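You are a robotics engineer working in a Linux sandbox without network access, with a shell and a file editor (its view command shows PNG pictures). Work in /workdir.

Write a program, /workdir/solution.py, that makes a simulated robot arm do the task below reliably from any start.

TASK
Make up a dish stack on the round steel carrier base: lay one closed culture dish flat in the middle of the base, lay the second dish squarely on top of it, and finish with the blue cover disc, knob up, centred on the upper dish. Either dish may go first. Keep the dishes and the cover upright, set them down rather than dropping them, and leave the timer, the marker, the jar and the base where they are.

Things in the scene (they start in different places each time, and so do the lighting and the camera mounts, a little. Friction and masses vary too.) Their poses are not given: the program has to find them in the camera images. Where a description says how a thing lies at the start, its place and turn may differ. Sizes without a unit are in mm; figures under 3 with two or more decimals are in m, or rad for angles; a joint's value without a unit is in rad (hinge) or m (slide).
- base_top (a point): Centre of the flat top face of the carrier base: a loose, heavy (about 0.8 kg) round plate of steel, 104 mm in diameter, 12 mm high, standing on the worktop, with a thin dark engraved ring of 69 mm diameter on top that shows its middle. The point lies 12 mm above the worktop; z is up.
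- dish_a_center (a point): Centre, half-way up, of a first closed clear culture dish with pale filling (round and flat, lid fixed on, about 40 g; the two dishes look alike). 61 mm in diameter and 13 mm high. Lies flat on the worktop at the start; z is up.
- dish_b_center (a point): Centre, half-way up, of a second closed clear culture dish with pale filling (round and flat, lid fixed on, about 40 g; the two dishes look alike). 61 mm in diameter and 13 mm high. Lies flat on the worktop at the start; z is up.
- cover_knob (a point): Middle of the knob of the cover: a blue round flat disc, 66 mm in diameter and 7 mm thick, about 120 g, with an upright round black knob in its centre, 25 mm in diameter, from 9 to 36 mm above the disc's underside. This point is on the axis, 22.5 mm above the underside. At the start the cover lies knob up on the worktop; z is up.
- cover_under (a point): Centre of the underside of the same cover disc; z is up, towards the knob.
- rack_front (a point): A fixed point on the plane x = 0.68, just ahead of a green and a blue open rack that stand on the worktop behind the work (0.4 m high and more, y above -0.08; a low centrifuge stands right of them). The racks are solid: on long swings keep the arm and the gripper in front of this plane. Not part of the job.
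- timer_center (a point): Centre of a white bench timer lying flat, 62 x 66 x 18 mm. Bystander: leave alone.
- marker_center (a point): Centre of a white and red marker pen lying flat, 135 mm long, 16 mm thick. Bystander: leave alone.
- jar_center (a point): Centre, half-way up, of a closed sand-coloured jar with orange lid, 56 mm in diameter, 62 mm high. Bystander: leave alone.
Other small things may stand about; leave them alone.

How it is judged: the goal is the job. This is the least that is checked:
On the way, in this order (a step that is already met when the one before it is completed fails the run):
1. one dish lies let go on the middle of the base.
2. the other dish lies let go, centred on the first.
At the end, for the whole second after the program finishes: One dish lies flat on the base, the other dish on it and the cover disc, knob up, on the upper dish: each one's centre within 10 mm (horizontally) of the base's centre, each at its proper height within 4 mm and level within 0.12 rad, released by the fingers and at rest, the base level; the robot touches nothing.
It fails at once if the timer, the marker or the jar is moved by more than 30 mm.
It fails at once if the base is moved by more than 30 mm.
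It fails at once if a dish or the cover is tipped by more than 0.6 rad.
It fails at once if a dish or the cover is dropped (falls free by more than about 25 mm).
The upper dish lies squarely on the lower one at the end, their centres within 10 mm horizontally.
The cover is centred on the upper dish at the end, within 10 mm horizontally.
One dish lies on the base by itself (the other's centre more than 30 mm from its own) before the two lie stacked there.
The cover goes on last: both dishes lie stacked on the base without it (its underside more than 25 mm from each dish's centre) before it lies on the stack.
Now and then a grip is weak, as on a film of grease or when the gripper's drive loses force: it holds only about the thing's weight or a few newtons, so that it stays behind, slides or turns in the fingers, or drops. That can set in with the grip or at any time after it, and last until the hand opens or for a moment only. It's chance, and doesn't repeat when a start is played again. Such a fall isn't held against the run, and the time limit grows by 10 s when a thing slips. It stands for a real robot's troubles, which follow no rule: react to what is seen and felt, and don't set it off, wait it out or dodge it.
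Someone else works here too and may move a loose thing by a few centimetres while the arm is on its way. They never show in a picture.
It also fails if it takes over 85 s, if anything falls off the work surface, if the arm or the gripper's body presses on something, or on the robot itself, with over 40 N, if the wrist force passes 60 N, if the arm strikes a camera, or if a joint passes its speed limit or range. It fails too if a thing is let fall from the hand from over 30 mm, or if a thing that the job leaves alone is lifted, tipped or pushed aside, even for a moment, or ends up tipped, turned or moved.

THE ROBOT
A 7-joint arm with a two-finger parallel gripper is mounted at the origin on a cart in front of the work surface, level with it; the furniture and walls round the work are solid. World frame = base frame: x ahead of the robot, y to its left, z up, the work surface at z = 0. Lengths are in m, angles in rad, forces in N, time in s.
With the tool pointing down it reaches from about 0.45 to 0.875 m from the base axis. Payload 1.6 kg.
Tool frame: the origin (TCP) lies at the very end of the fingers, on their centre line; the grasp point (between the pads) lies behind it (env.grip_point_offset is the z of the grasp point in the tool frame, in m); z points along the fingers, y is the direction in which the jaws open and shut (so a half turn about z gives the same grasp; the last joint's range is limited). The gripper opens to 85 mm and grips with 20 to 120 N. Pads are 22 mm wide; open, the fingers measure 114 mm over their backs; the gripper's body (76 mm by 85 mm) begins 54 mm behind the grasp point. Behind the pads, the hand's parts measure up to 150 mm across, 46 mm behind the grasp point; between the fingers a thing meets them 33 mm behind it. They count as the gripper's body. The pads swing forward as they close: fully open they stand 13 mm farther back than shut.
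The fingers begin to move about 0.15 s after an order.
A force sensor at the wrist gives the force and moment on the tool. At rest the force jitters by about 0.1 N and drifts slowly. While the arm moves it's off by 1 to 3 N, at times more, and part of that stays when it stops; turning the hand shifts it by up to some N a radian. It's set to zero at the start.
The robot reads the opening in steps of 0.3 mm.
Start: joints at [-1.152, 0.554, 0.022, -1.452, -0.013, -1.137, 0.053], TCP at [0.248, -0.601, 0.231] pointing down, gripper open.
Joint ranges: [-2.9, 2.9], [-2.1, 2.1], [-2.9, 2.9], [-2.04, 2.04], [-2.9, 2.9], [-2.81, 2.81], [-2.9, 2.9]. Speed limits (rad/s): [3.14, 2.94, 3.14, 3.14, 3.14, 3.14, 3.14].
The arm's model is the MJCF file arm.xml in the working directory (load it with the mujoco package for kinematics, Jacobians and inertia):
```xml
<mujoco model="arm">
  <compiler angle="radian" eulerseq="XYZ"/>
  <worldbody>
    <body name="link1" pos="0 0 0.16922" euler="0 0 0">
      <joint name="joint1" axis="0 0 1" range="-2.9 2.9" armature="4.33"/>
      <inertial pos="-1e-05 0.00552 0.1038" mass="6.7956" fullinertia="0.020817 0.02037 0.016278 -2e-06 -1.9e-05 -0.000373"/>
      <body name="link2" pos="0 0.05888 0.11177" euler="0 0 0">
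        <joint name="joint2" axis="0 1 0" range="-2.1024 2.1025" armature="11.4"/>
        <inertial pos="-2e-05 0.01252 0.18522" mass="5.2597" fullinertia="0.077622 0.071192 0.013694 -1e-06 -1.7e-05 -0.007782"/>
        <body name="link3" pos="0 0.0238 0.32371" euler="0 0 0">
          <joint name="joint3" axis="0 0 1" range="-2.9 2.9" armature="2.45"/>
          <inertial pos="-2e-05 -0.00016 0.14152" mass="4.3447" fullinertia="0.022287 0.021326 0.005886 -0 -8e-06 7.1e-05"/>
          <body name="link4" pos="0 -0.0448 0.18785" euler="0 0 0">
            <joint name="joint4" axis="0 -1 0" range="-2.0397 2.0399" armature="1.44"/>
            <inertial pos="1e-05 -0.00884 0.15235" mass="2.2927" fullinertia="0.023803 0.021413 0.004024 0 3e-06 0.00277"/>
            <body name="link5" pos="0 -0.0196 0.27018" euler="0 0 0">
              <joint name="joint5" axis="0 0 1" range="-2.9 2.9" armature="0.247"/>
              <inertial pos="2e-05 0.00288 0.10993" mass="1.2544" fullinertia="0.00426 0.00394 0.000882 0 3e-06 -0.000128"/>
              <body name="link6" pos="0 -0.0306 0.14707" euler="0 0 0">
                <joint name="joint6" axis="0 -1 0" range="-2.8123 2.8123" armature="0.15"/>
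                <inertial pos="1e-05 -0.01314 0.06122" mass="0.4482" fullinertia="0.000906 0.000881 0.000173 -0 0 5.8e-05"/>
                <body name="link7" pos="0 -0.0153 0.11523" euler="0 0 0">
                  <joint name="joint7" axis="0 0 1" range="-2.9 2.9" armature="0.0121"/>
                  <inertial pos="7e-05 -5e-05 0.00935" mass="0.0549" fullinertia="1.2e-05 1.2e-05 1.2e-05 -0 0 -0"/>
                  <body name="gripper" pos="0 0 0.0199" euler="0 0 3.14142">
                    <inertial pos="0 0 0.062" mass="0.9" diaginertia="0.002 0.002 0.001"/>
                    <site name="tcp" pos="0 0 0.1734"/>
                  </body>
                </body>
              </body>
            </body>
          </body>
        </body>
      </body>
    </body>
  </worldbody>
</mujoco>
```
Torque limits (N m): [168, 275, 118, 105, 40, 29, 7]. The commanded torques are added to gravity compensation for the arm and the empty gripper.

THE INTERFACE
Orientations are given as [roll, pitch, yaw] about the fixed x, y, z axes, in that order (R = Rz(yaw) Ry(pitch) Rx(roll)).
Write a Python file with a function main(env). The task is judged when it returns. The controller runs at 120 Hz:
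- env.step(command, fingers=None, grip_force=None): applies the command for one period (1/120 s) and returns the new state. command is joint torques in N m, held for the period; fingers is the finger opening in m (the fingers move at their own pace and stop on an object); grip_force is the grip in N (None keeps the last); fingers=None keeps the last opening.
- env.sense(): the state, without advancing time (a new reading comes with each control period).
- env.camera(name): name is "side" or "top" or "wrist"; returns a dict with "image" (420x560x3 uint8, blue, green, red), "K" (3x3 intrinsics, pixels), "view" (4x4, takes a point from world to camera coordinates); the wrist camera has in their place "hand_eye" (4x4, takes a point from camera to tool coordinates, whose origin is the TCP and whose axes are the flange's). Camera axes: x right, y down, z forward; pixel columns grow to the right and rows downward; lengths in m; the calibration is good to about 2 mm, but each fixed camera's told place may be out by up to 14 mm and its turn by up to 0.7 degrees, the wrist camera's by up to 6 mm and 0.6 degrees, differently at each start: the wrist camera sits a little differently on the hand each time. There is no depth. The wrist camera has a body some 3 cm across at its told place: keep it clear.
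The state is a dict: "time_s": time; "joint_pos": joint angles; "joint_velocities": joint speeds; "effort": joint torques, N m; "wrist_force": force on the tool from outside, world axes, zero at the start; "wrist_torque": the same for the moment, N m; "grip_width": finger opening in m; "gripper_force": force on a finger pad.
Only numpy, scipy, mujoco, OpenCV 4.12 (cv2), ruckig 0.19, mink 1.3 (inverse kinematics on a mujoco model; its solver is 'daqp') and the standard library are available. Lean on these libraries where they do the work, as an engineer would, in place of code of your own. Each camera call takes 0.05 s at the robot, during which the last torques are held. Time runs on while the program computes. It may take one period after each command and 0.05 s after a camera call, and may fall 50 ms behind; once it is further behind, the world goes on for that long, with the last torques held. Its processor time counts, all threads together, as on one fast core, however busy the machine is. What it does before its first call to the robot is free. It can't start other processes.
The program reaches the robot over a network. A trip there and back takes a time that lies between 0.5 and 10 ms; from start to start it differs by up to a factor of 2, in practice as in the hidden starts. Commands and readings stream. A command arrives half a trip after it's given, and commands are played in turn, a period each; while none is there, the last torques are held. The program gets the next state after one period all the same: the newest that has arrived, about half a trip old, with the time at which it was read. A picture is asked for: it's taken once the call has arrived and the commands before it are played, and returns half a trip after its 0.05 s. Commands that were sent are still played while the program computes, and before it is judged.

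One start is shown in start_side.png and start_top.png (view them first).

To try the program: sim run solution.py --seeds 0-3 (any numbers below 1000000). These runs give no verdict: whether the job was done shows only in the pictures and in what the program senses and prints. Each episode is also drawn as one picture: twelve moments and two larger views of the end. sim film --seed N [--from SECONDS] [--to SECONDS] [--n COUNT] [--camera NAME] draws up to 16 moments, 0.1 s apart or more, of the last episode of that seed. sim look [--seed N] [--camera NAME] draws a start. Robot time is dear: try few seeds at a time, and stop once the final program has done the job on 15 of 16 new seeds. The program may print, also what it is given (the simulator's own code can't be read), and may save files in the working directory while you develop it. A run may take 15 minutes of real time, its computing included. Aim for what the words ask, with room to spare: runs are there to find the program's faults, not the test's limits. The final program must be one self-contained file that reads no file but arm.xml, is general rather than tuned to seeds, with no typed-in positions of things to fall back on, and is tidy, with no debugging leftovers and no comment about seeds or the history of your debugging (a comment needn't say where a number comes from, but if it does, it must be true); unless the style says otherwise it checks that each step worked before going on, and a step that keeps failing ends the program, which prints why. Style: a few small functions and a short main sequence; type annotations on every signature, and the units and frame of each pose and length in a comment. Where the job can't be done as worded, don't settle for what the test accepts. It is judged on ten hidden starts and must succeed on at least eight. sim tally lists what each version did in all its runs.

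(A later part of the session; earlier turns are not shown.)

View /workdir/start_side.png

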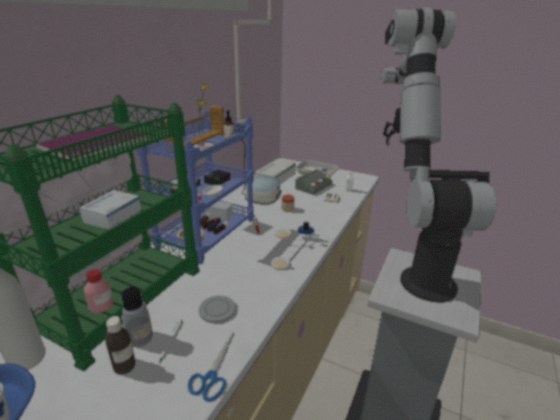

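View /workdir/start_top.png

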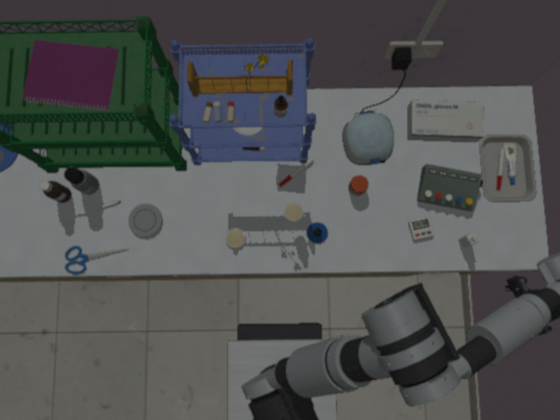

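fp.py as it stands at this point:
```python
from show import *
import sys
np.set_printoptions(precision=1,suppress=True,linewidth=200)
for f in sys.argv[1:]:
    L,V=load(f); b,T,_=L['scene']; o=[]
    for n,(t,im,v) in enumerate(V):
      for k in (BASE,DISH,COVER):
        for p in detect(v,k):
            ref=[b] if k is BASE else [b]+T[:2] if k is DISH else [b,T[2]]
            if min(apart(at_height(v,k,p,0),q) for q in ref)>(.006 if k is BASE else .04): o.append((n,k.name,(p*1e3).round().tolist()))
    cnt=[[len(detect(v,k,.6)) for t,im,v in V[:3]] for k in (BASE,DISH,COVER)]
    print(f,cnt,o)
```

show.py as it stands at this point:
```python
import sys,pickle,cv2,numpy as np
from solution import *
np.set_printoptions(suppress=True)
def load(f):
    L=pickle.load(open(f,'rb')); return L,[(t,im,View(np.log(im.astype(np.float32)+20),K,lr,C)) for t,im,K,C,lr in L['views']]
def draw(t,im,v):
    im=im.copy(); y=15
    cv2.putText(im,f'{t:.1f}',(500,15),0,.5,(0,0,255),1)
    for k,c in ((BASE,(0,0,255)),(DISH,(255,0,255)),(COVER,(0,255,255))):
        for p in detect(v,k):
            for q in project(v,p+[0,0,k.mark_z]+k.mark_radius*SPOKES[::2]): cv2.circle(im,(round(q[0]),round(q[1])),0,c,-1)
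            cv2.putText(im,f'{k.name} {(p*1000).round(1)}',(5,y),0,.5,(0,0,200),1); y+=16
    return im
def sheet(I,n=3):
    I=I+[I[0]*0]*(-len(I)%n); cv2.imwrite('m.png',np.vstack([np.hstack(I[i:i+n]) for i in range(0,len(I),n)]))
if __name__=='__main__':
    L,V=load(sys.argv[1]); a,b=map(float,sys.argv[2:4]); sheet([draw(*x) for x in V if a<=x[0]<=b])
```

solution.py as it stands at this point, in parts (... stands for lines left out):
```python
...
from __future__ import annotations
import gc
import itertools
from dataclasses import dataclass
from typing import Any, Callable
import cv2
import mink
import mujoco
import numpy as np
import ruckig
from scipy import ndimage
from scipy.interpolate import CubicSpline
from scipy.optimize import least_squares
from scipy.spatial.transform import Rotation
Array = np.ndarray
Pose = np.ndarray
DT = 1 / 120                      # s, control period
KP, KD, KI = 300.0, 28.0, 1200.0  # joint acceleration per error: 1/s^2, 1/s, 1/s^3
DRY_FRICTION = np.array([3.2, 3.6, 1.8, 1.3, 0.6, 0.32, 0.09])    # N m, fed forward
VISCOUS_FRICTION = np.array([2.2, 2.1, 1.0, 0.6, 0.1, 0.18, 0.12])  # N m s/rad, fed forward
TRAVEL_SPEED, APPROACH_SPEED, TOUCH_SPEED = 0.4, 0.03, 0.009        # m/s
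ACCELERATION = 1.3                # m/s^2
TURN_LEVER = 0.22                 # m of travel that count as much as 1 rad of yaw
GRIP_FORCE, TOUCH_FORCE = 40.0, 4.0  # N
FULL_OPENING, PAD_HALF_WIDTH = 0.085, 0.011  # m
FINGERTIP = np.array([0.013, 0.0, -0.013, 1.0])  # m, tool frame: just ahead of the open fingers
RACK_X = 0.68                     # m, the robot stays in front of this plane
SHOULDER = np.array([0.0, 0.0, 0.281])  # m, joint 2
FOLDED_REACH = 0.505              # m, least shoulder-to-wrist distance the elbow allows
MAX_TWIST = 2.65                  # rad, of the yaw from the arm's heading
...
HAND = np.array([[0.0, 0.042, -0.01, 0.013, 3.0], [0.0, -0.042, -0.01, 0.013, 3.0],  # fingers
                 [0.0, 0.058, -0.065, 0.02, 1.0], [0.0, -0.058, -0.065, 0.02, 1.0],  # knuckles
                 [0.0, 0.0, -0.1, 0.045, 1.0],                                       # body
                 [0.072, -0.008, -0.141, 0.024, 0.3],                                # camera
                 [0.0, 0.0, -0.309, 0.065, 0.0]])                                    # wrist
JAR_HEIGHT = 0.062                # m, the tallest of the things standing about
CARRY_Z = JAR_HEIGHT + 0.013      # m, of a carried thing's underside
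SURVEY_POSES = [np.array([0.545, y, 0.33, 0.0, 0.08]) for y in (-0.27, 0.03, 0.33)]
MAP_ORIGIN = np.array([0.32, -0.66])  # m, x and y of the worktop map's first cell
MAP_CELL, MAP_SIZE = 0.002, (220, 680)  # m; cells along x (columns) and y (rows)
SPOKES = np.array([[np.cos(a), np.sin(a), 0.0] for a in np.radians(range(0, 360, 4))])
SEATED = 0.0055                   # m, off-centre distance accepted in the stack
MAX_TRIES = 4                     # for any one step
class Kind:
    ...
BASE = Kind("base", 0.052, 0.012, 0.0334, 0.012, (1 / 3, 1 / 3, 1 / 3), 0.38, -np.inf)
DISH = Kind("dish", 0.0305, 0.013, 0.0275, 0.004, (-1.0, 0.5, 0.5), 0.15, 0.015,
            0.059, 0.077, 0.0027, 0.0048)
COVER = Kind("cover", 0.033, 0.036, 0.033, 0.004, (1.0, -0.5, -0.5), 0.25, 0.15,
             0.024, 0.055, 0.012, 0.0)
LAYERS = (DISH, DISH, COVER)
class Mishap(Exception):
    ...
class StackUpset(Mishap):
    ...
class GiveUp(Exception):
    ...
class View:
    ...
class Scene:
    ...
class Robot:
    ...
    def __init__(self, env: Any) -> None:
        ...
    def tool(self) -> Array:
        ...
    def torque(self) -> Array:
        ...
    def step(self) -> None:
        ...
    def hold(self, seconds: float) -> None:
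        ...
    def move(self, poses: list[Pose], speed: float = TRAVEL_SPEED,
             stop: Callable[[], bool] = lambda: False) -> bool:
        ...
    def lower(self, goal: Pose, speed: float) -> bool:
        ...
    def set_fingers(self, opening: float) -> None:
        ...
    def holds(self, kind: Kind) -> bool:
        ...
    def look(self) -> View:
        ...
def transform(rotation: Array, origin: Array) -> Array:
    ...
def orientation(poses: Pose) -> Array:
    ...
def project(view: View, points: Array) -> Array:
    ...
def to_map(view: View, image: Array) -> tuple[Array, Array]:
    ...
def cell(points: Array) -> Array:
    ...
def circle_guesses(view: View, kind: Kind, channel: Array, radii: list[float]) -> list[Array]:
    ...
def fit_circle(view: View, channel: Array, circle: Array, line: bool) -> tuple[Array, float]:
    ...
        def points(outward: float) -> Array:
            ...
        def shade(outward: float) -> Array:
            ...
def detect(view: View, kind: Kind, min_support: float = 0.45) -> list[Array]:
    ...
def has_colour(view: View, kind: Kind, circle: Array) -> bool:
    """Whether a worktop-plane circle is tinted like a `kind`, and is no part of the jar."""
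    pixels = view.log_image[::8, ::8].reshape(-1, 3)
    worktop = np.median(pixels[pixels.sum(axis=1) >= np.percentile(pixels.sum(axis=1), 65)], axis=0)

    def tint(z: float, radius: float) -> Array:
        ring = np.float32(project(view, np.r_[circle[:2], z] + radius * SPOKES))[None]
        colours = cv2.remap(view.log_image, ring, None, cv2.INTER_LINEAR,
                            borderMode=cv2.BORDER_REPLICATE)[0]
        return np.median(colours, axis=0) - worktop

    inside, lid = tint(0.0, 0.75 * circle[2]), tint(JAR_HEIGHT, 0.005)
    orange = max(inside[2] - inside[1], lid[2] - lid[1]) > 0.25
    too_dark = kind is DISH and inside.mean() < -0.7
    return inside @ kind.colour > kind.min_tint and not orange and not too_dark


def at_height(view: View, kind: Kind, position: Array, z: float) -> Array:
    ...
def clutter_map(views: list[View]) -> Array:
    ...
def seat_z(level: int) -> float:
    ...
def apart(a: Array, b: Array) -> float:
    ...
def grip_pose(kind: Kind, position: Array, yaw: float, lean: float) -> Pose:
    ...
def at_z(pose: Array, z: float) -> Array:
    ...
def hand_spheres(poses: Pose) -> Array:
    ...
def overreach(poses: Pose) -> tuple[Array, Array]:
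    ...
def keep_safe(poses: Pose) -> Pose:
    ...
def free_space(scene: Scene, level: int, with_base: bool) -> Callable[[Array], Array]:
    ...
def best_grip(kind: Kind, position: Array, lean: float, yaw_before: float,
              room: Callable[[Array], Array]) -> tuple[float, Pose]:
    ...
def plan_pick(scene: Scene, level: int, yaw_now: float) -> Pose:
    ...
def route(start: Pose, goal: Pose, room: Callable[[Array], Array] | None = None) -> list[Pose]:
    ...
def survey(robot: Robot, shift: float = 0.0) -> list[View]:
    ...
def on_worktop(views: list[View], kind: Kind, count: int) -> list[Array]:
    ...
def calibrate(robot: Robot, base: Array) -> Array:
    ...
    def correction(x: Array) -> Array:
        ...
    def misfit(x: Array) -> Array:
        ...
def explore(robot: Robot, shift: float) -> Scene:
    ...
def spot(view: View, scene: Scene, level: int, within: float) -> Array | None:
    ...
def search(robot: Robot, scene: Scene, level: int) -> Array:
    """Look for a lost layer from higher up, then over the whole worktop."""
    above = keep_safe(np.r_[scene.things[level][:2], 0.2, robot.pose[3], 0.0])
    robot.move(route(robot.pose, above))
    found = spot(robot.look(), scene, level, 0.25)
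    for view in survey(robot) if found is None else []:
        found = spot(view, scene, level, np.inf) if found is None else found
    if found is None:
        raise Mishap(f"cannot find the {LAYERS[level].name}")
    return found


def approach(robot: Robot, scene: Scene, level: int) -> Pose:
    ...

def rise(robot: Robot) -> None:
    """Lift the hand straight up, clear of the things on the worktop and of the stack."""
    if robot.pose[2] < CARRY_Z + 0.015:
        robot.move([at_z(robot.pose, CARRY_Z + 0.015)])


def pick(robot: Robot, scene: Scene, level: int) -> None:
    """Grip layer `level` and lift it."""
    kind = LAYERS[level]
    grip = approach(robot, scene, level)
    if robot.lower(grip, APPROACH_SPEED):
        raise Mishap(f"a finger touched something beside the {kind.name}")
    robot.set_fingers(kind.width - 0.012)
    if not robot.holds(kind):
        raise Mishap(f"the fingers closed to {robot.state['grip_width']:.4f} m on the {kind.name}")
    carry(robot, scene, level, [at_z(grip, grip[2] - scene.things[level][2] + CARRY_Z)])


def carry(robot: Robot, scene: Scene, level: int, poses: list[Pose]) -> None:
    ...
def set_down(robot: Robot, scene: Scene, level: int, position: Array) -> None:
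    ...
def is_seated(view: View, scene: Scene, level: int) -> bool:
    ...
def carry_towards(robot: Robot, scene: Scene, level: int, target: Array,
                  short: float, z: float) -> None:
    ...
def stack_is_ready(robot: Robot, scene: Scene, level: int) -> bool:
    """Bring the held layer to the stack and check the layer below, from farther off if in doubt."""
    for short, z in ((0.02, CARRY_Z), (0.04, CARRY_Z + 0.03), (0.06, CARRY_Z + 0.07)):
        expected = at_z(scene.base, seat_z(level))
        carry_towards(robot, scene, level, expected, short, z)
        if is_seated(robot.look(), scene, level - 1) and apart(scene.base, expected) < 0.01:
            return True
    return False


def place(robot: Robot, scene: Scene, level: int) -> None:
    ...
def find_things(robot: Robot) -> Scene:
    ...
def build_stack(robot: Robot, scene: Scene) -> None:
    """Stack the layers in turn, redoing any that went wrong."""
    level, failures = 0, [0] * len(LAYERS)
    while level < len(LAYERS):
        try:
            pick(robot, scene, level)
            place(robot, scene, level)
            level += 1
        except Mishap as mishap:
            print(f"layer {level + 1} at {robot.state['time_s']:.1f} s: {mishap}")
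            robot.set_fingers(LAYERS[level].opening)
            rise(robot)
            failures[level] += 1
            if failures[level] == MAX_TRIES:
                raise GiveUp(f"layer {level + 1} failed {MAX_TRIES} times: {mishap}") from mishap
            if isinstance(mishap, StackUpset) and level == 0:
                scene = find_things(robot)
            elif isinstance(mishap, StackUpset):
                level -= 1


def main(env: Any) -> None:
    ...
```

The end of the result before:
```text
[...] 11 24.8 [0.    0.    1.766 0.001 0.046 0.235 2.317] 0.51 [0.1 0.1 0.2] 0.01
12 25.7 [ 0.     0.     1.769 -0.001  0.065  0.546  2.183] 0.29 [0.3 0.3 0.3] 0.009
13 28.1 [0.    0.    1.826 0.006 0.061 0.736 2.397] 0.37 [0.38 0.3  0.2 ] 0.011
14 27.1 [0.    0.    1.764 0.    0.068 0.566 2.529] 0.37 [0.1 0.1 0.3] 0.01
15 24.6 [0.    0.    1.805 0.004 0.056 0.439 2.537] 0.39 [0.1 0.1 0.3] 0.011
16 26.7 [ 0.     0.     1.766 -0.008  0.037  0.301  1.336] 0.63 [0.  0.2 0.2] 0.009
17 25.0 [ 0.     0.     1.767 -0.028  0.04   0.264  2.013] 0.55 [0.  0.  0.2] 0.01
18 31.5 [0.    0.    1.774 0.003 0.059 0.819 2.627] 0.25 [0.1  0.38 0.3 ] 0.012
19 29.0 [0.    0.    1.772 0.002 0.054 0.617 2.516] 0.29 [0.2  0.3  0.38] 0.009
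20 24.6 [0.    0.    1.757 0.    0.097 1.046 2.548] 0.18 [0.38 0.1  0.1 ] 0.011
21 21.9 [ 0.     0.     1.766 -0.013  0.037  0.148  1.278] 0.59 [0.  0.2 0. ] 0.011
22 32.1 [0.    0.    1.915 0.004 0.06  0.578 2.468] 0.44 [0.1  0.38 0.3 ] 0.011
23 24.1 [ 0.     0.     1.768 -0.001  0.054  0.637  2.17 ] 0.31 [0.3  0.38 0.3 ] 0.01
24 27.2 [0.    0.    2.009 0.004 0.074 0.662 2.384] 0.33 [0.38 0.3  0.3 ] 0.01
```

```bash
cd /workdir; python - <<'E'
s=open('solution.py').read()
def rep(a,b):
    global s
    assert s.count(a)==1,(s.count(a),a); s=s.replace(a,b)
rep('''    too_dark = kind is DISH and inside.mean() < -0.7
    return inside @ kind.colour > kind.min_tint and not orange and not too_dark
''','''    shade_fits = {BASE: True, DISH: inside.mean() > -0.7,              # pale filling
                  COVER: tint(0.0, 0.004).mean() < -0.6}[kind]         # black knob
    return inside @ kind.colour > kind.min_tint and shade_fits and not orange
''')
open('solution.py','w').write(s)
E
python fp.py data/r*.pkl | cut -c1-200
python - <<'E'
from show import *
import glob
for f in glob.glob('data/r*.pkl'):
    L,V=load(f); o=[]
    for t,im,v in V:
        for p in detect(v,COVER):
            px=v.log_image[::8,::8].reshape(-1,3); w=np.median(px[px.sum(1)>=np.percentile(px.sum(1),65)],0)
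            q=project(v,p+[0,0,.004]).astype(int).clip(2,[557,417]); o.append(round(float((v.log_image[q[1],q[0]]-w).mean()),1))
    print(o)
E
cat > inject.py <<'E'

_INJ=dict(PLAN); _T=dict(until=-1,level=None,since=None)
_pick=pick
def pick(r,sc,l):
    _T.update(level=None); _pick(r,sc,l); _T.update(level=l,since=_now(),sc=sc)
_st2=Robot.step
def _s3(s):
    l=_T['level']
    if l in _INJ and s.holds(LAYERS[l]) and apart(s.pose,_T['sc'].base)<_INJ[l]:
        print(f'{_now():5.1f} INJECT drop of layer {l} at',_mm(s.pose[:3]-_T['sc'].base)); del _INJ[l]; _T['until']=_now()+.07
    o=s.opening
    if s.state['time_s']<_T['until']: s.opening=LAYERS[l].opening
    _st2(s); s.opening=o
Robot.step=_s3
E
(cat solution.py tail.py; sed 's/PLAN/{0:.08,1:.03,2:.03}/' inject.py) > inj.py; sim run inj.py --seeds 8
```

```text
data/r7980392445.pkl [[1, 1, 1], [1, 1, 1], [0, 0, 1]] [(0, 'base', [581.0, 63.0, 3.0]), (1, 'base', [582.0, 64.0, 0.0]), (2, 'base', [582.0, 63.0, -1.0]), (3, 'base', [589.0, 64.0, -0.0]), (4, 'base'
data/r7983655593.pkl [[0, 1, 1], [1, 1, 1], [1, 1, 1]] [(2, 'base', [509.0, 152.0, 0.0])]
data/r8067370516.pkl [[0, 1, 1], [0, 2, 2], [1, 1, 0]] [(1, 'base', [488.0, 206.0, 4.0]), (41, 'base', [478.0, 208.0, 2.0])]
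data/r8372498874.pkl [[0, 1, 1], [0, 2, 2], [1, 1, 0]] [(1, 'base', [488.0, 206.0, 4.0])]
data/r8435533574.pkl [[0, 1, 1], [2, 2, 1], [1, 1, 0]] [(1, 'base', [528.0, 335.0, -4.0])]
data/r8437453918.pkl [[0, 1, 1], [1, 1, 1], [1, 1, 1]] []
data/r8438075667.pkl [[1, 1, 0], [1, 2, 1], [0, 1, 1]] []
data/r8440443192.pkl [[1, 1, 0], [0, 2, 2], [1, 1, 0]] []
data/r8499277672.pkl [[1, 0, 0], [0, 2, 2], [0, 0, 1]] []
[-1.7, -2.1, -2.4, -2.2, -2.2, -2.0, -2.0]
[-2.4, -1.7, -2.3, -1.7, -2.2, -2.2, -2.0, -2.1, -2.1, -1.9, -2.5, -1.9]
[-2.1, -2.1, -2.4, -2.3, -2.2]
[-1.5, -1.4, -1.6, -1.8, -1.8]
[-1.8, -2.5, -2.4, -2.4, -2.5]
[-1.1, -1.5, -1.7, -1.8]
[-1.9, -2.1, -2.0, -2.3, -2.0, -2.1, -2.0]
[-2.0, -2.1, -2.1, -2.0, -2.0]
[-2.0, -2.1, -2.1, -2.1, -1.9, -1.9, -2.1, -2.0]
seed 8: stopped at 85.00 s: out of time (85.0 s, 1.15 s of it while the program computed)
  peaks (forces smoothed over 0.04 s; joint_speed as a share of its limit): {'wrist_N': 19.75, 'joint_speed': 0.65}; upsets: ['dish_a was moved 16 mm at 12.2 s']
  printed:
     10.7 explore [559.0, -183.9, 0.0] [[589.0, 291.5, 0.0], [415.8, 337.5, 0.0], [541.7, -7.1, 0.0]] mount [2.4, -2.4, -0.3]
     16.0 approach L0 [598.8, 304.9, 0.0] yaw 2.68 lean 0.0
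     19.6 INJECT drop of layer 0 at [18.2, 76.9, 72.9]
    layer 1 at 20.1 s: the dish slipped from the fingers
     23.5 approach L0 [576.4, -190.0, 12.0] yaw 1.29 lean 0.2
     28.6 lower touch=True above 0.2 w 0.0583 gf 44
     33.1 approach L1 [416.8, 338.3, 0.0] yaw 0.09 lean 0.1
     37.2 INJECT drop of layer 1 at [-20.3, 18.7, 74.0]
    layer 2 at 37.5 s: the dish slipped from the fingers
     44.5 approach L1 [564.8, -287.9, 6.6] yaw -2.39 lean 0.0
     49.4 lower touch=True above 0.5 w 0.0577 gf 44
     53.2 approach L2 [542.5, -6.9, -0.0] yaw -2.66 lean 0.0
     56.7 INJECT drop of layer 2 at [0.2, 29.7, 87.0]
    layer 3 at 56.9 s: the cover slipped from the fingers
    layer 3 at 64.5 s: cannot find the cover
    data/r8914540491.pkl
seed 8 drawn, picture: /workdir/pics/film_12_8.png
1 run
```

```bash
cd /workdir; python show.py data/r8914540491.pkl 20 66; sim film --seed 8 --from 56.5 --to 58 --n 12 --camera wrist
```

View /workdir/m.png

```text
picture: /workdir/pics/part_0_8.png
```

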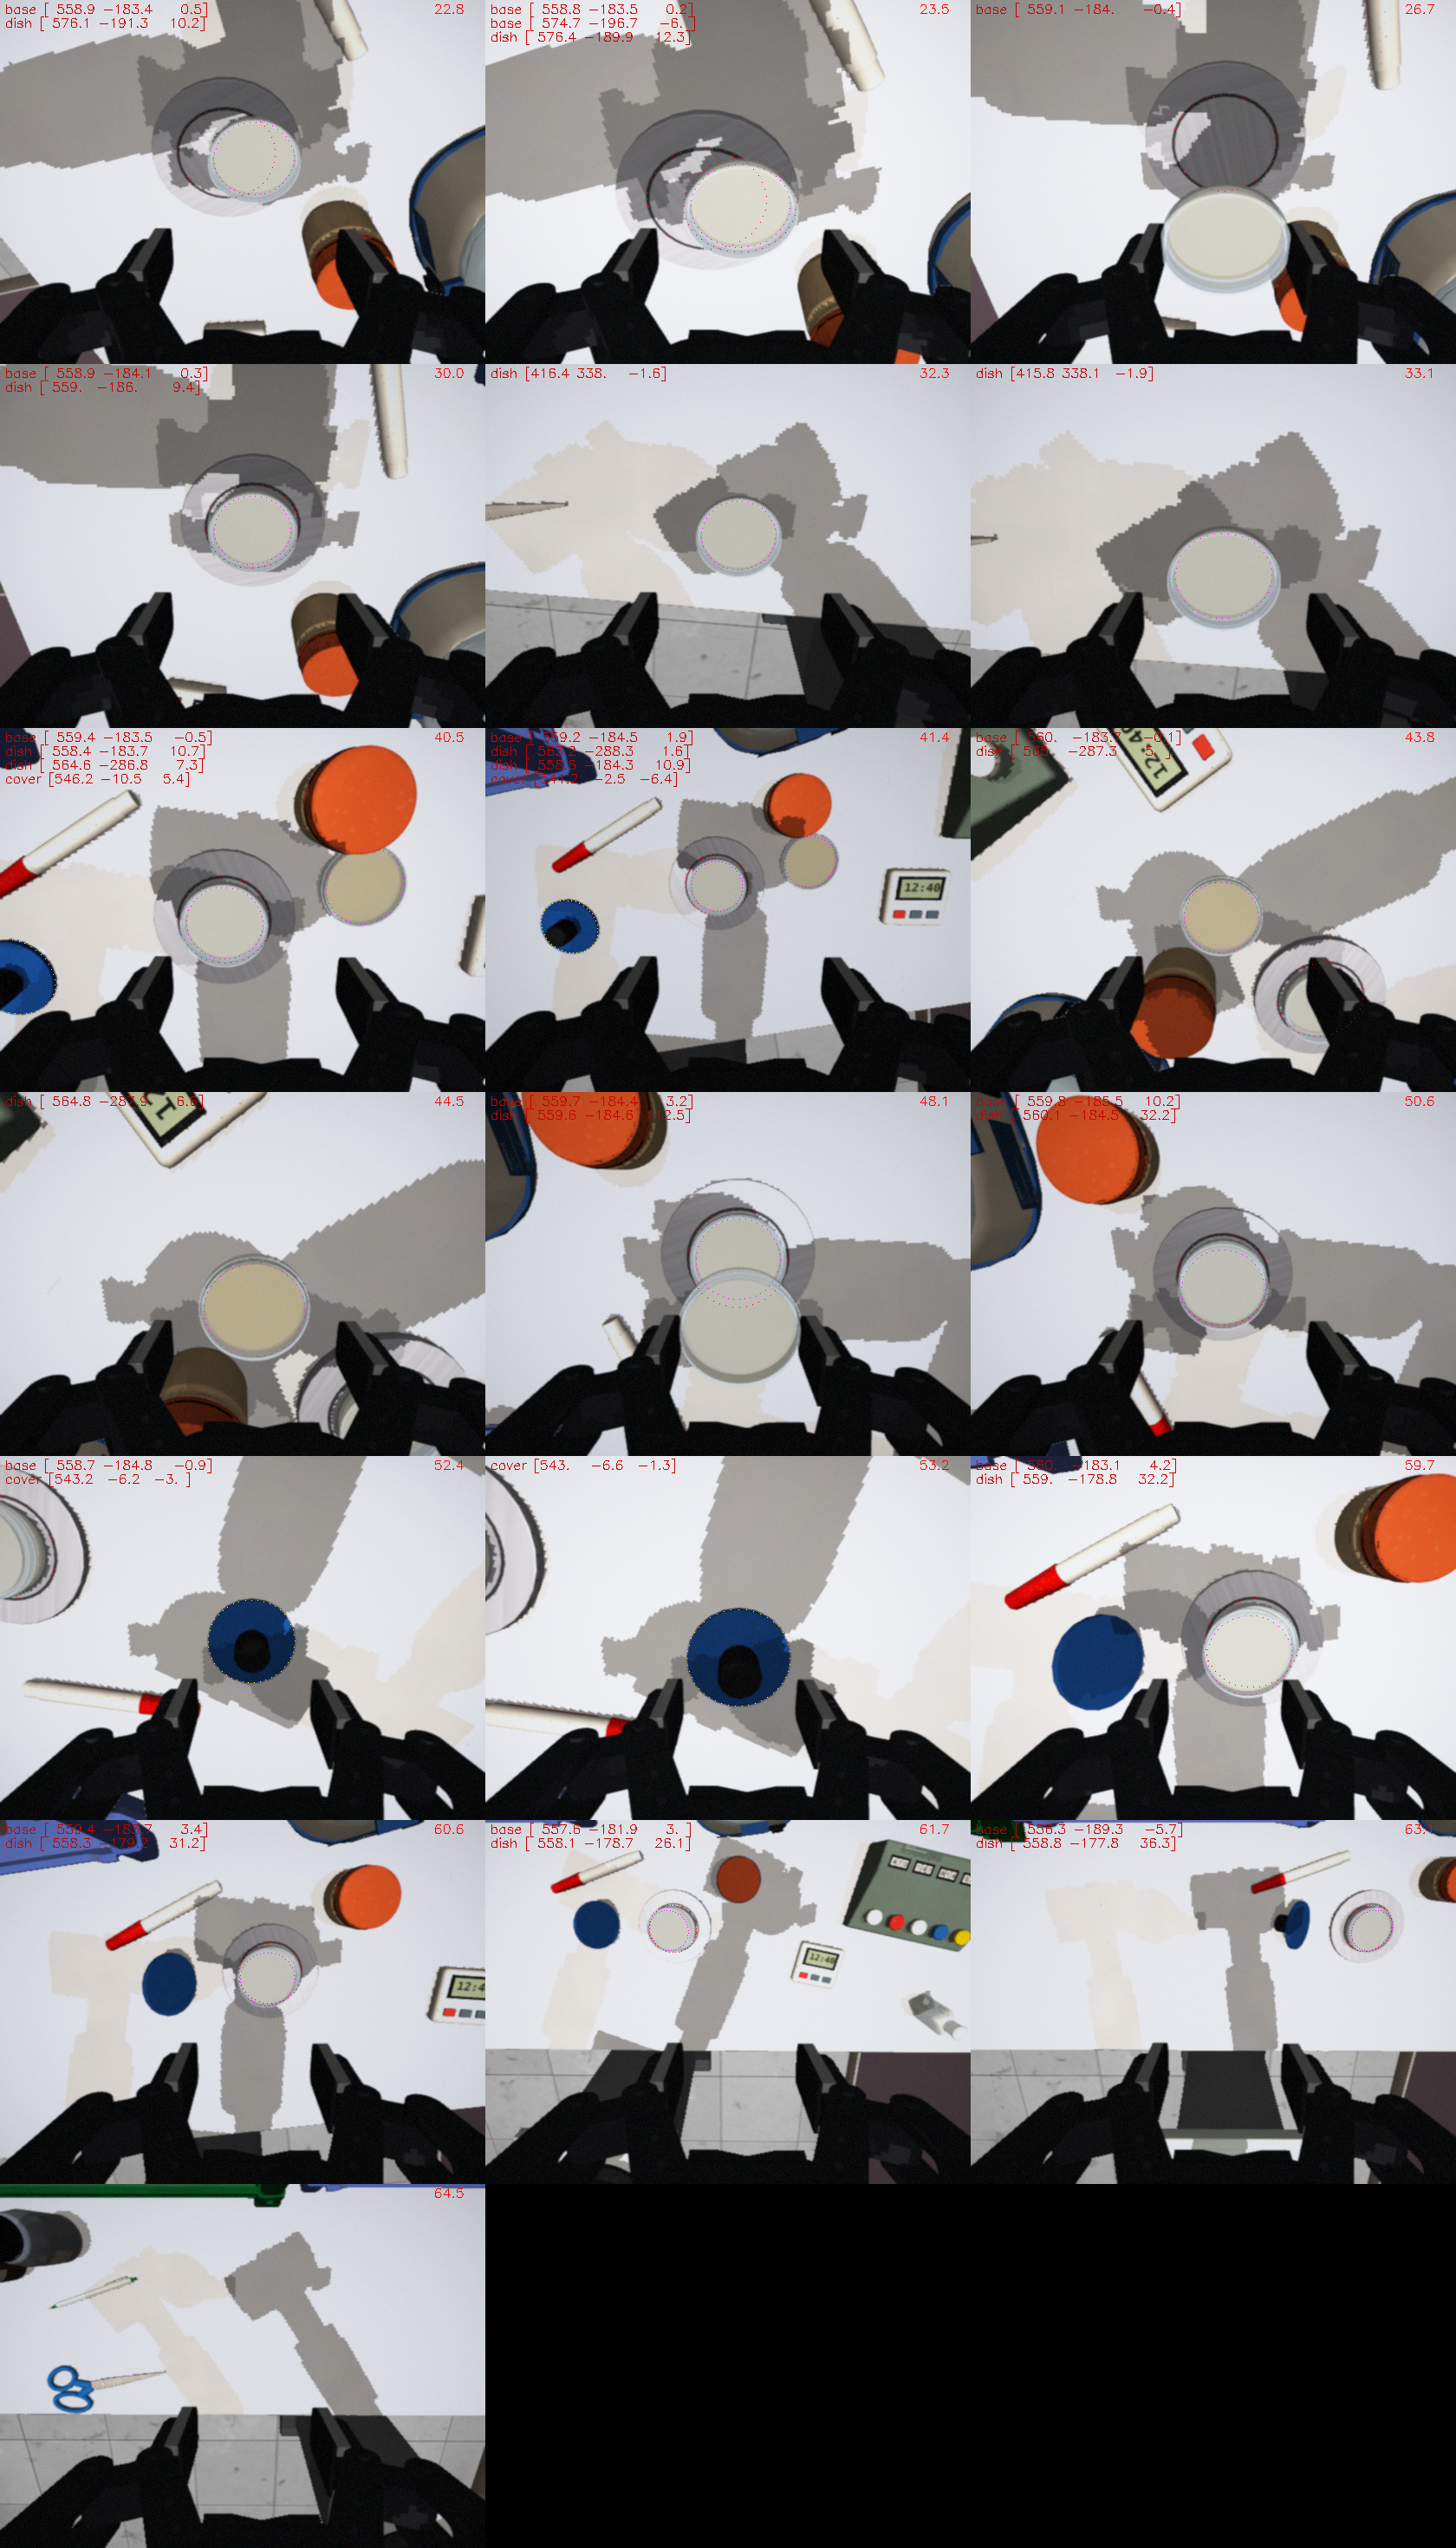

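```bash
cd /workdir; python - <<'E'
s=open('solution.py').read()
def rep(a,b):
    global s
    assert s.count(a)==1,(s.count(a),a); s=s.replace(a,b)
rep('''    for view in survey(robot) if found is None else []:
        found = spot(view, scene, level, np.inf) if found is None else found
    if found is None:
        raise Mishap(f"cannot find the {LAYERS[level].name}")
    return found
''','''    if found is not None:
        return found
    for view in survey(robot):
        found = spot(view, scene, level, np.inf)
        if found is not None:
            return found
    raise GiveUp(f"the {LAYERS[level].name} is nowhere to be seen lying upright")
''')
rep('''        try:
            pick(robot''','''        try:
            if failures[level]:
                scene.things[level] = search(robot, scene, level)
            pick(robot''')
rep('''scene.things[level][:2], 0.2,''','''scene.things[level][:2], 0.17,''')
rep('''    """Bring the held layer to the stack and check the layer below, from farther off if in doubt."""
''','''    """Bring the held layer to the stack and check the layer below, from farther off if in doubt.

    The first look is from so near the stack's axis that a load slipping there lands flat on it.
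    """
''')
open('solution.py','w').write(s)
E
cat > inject2.py <<'E'

_INJ={1,2}; _lk=Robot.look; _lv=[None]; _sr=stack_is_ready
def stack_is_ready(r,sc,l):
    _lv[0]=l
    try: return _sr(r,sc,l)
    finally: _lv[0]=None
def _l4(s):
    l=_lv[0]
    if l in _INJ:
        _INJ.remove(l); s.hold(.1); print(f'{_now():5.1f} INJECT at hover',l); o=s.opening; s.opening=LAYERS[l].opening; s.hold(.07); s.opening=o
    return _lk(s)
Robot.look=_l4
E
cat solution.py tail.py inject2.py > inj.py; sim run inj.py --seeds 9
```

```text
seed 9: ran (61.58 s, 1.09 s of it while the program computed)
  peaks (forces smoothed over 0.04 s; joint_speed as a share of its limit): {'wrist_N': 12.35, 'joint_speed': 0.61}; upsets: ['dish_a was moved 22 mm at 11.0 s']
  printed:
     10.2 explore [566.8, 43.2, 0.0] [[434.7, 164.9, 0.0], [445.3, 313.7, 0.0], [547.0, -177.3, 0.0]] mount [-0.9, -0.2, 0.4]
     14.0 approach L0 [413.7, 154.0, 0.0] yaw 0.06 lean 0.3
     20.3 lower touch=True above 0.4 w 0.0583 gf 44
     25.0 approach L1 [443.4, 313.4, 0.0] yaw 0.17 lean 0.0
    layer 2 at 27.1 s: the dish slipped from the fingers
     30.6 approach L1 [443.9, 313.0, 0.0] yaw 0.17 lean 0.0
     34.8 INJECT at hover 1
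    layer 2 at 35.4 s: the dish slipped from the fingers
     39.8 approach L1 [582.4, 28.3, 25.0] yaw 1.67 lean 0.3
     45.0 lower touch=True above 0.1 w 0.0583 gf 44
     48.8 approach L2 [546.7, -178.1, 0.0] yaw 2.34 lean 0.0
     52.6 INJECT at hover 2
     52.8 is_seated L1 False base [567.2, 43.1] off [1.8, -1.7, 25.0] ring 0
    layer 3 at 52.9 s: the cover slipped from the fingers
    giving up: the cover is nowhere to be seen lying upright
    data/r9073042865.pkl
seed 9 drawn, picture: /workdir/pics/film_13_9.png
1 run
```

```bash
cd /workdir; python show.py data/r9073042865.pkl 34 56; sim film --seed 9 --from 52.6 --to 53.7 --n 12 --camera wrist
```

View /workdir/m.png

View /workdir/pics/part_0_9.png

```text
picture: /workdir/pics/part_1_9.png
```

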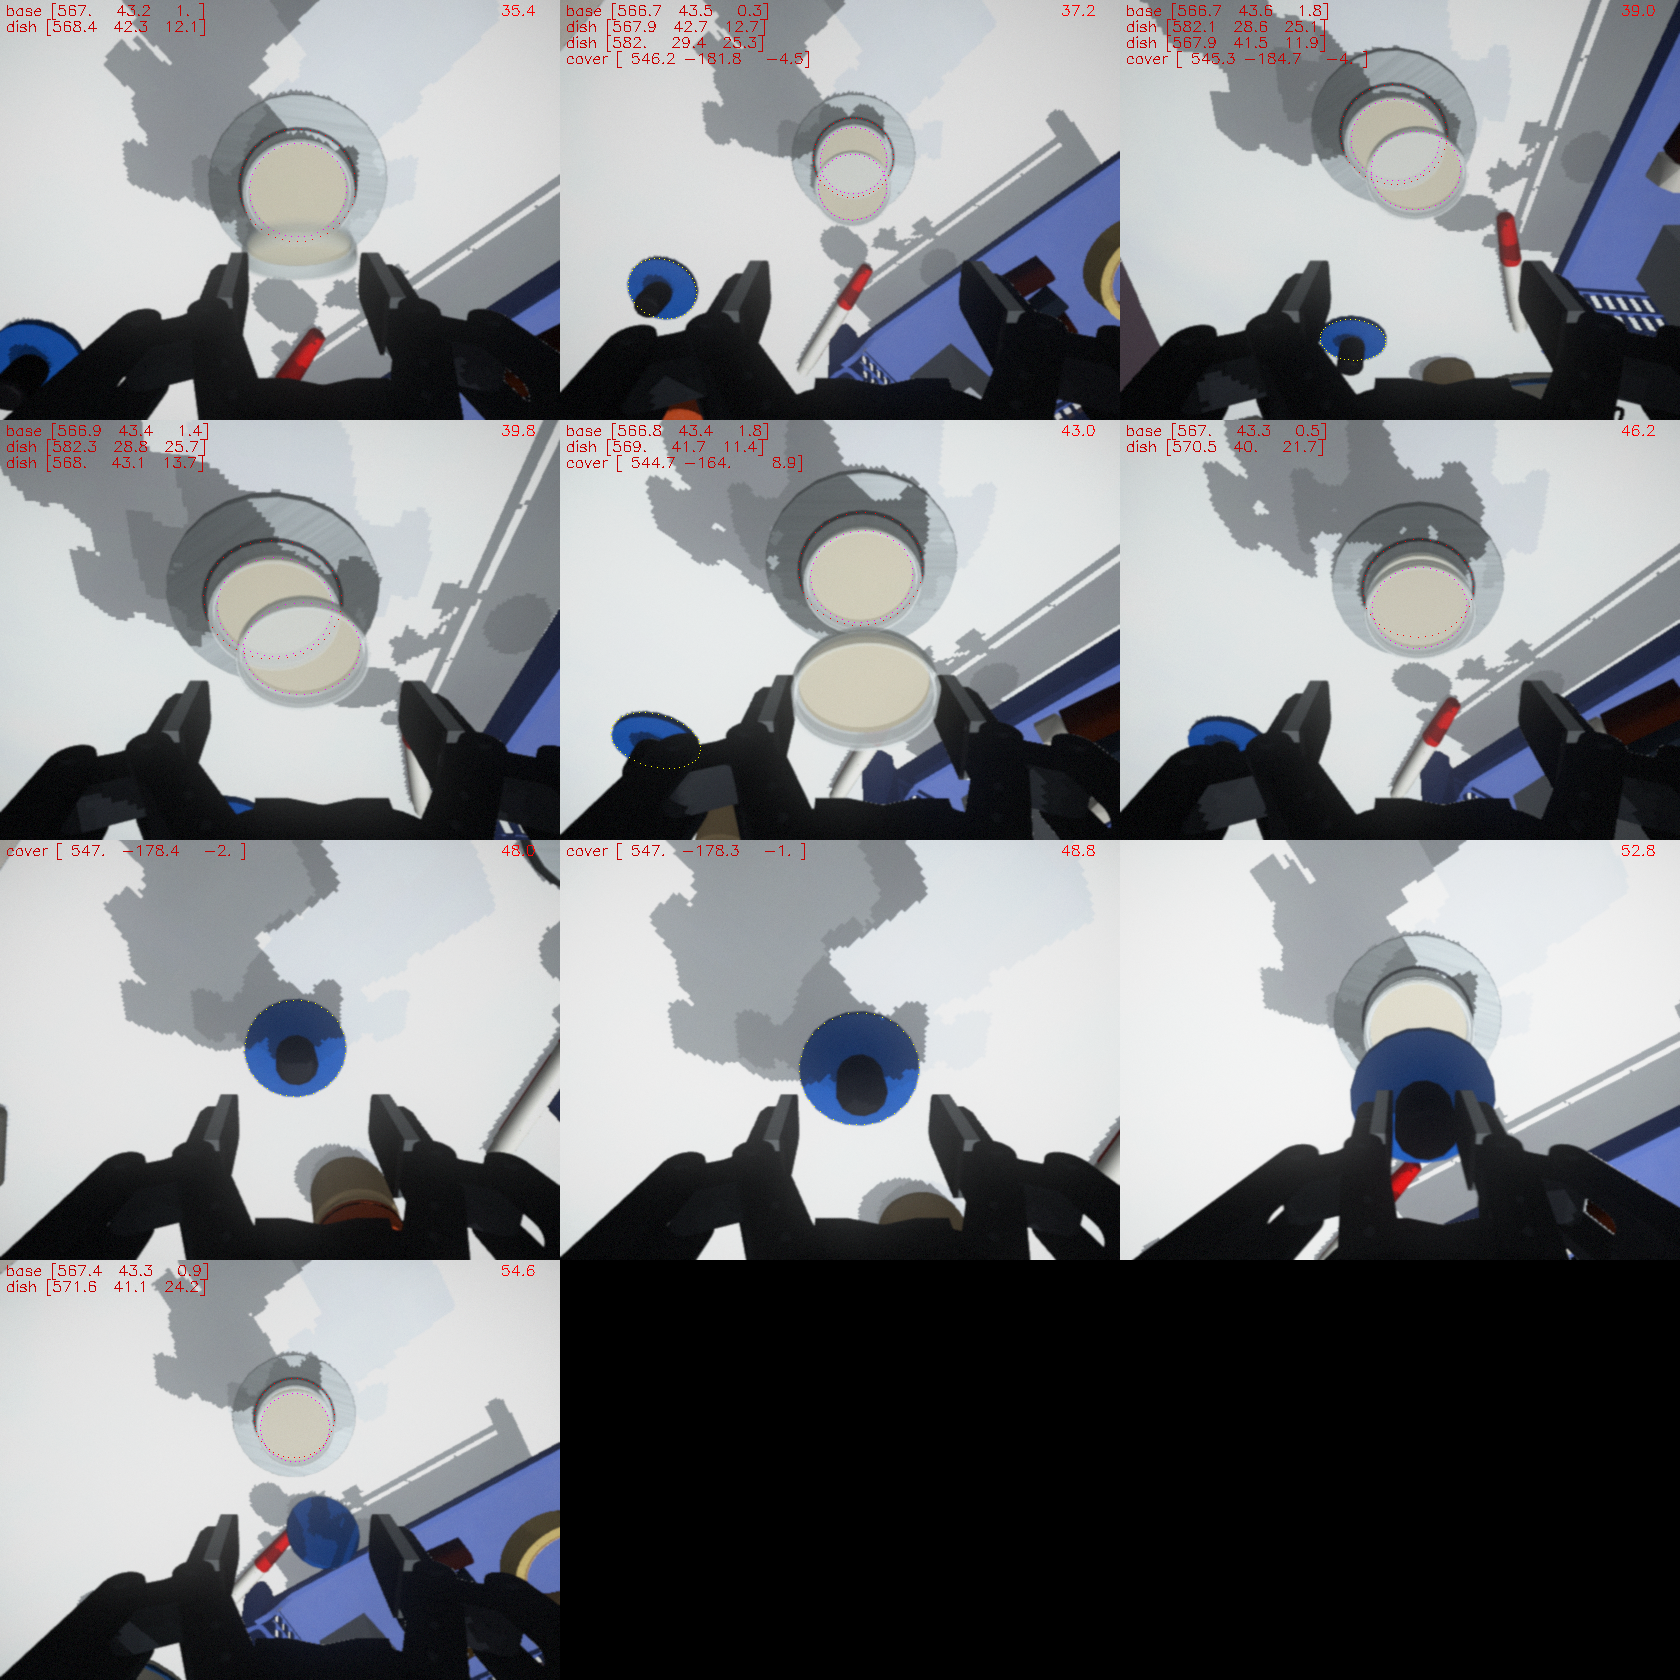

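```text
The path /workdir/pics/part_0_9.png does not exist. Please provide a valid path.
```

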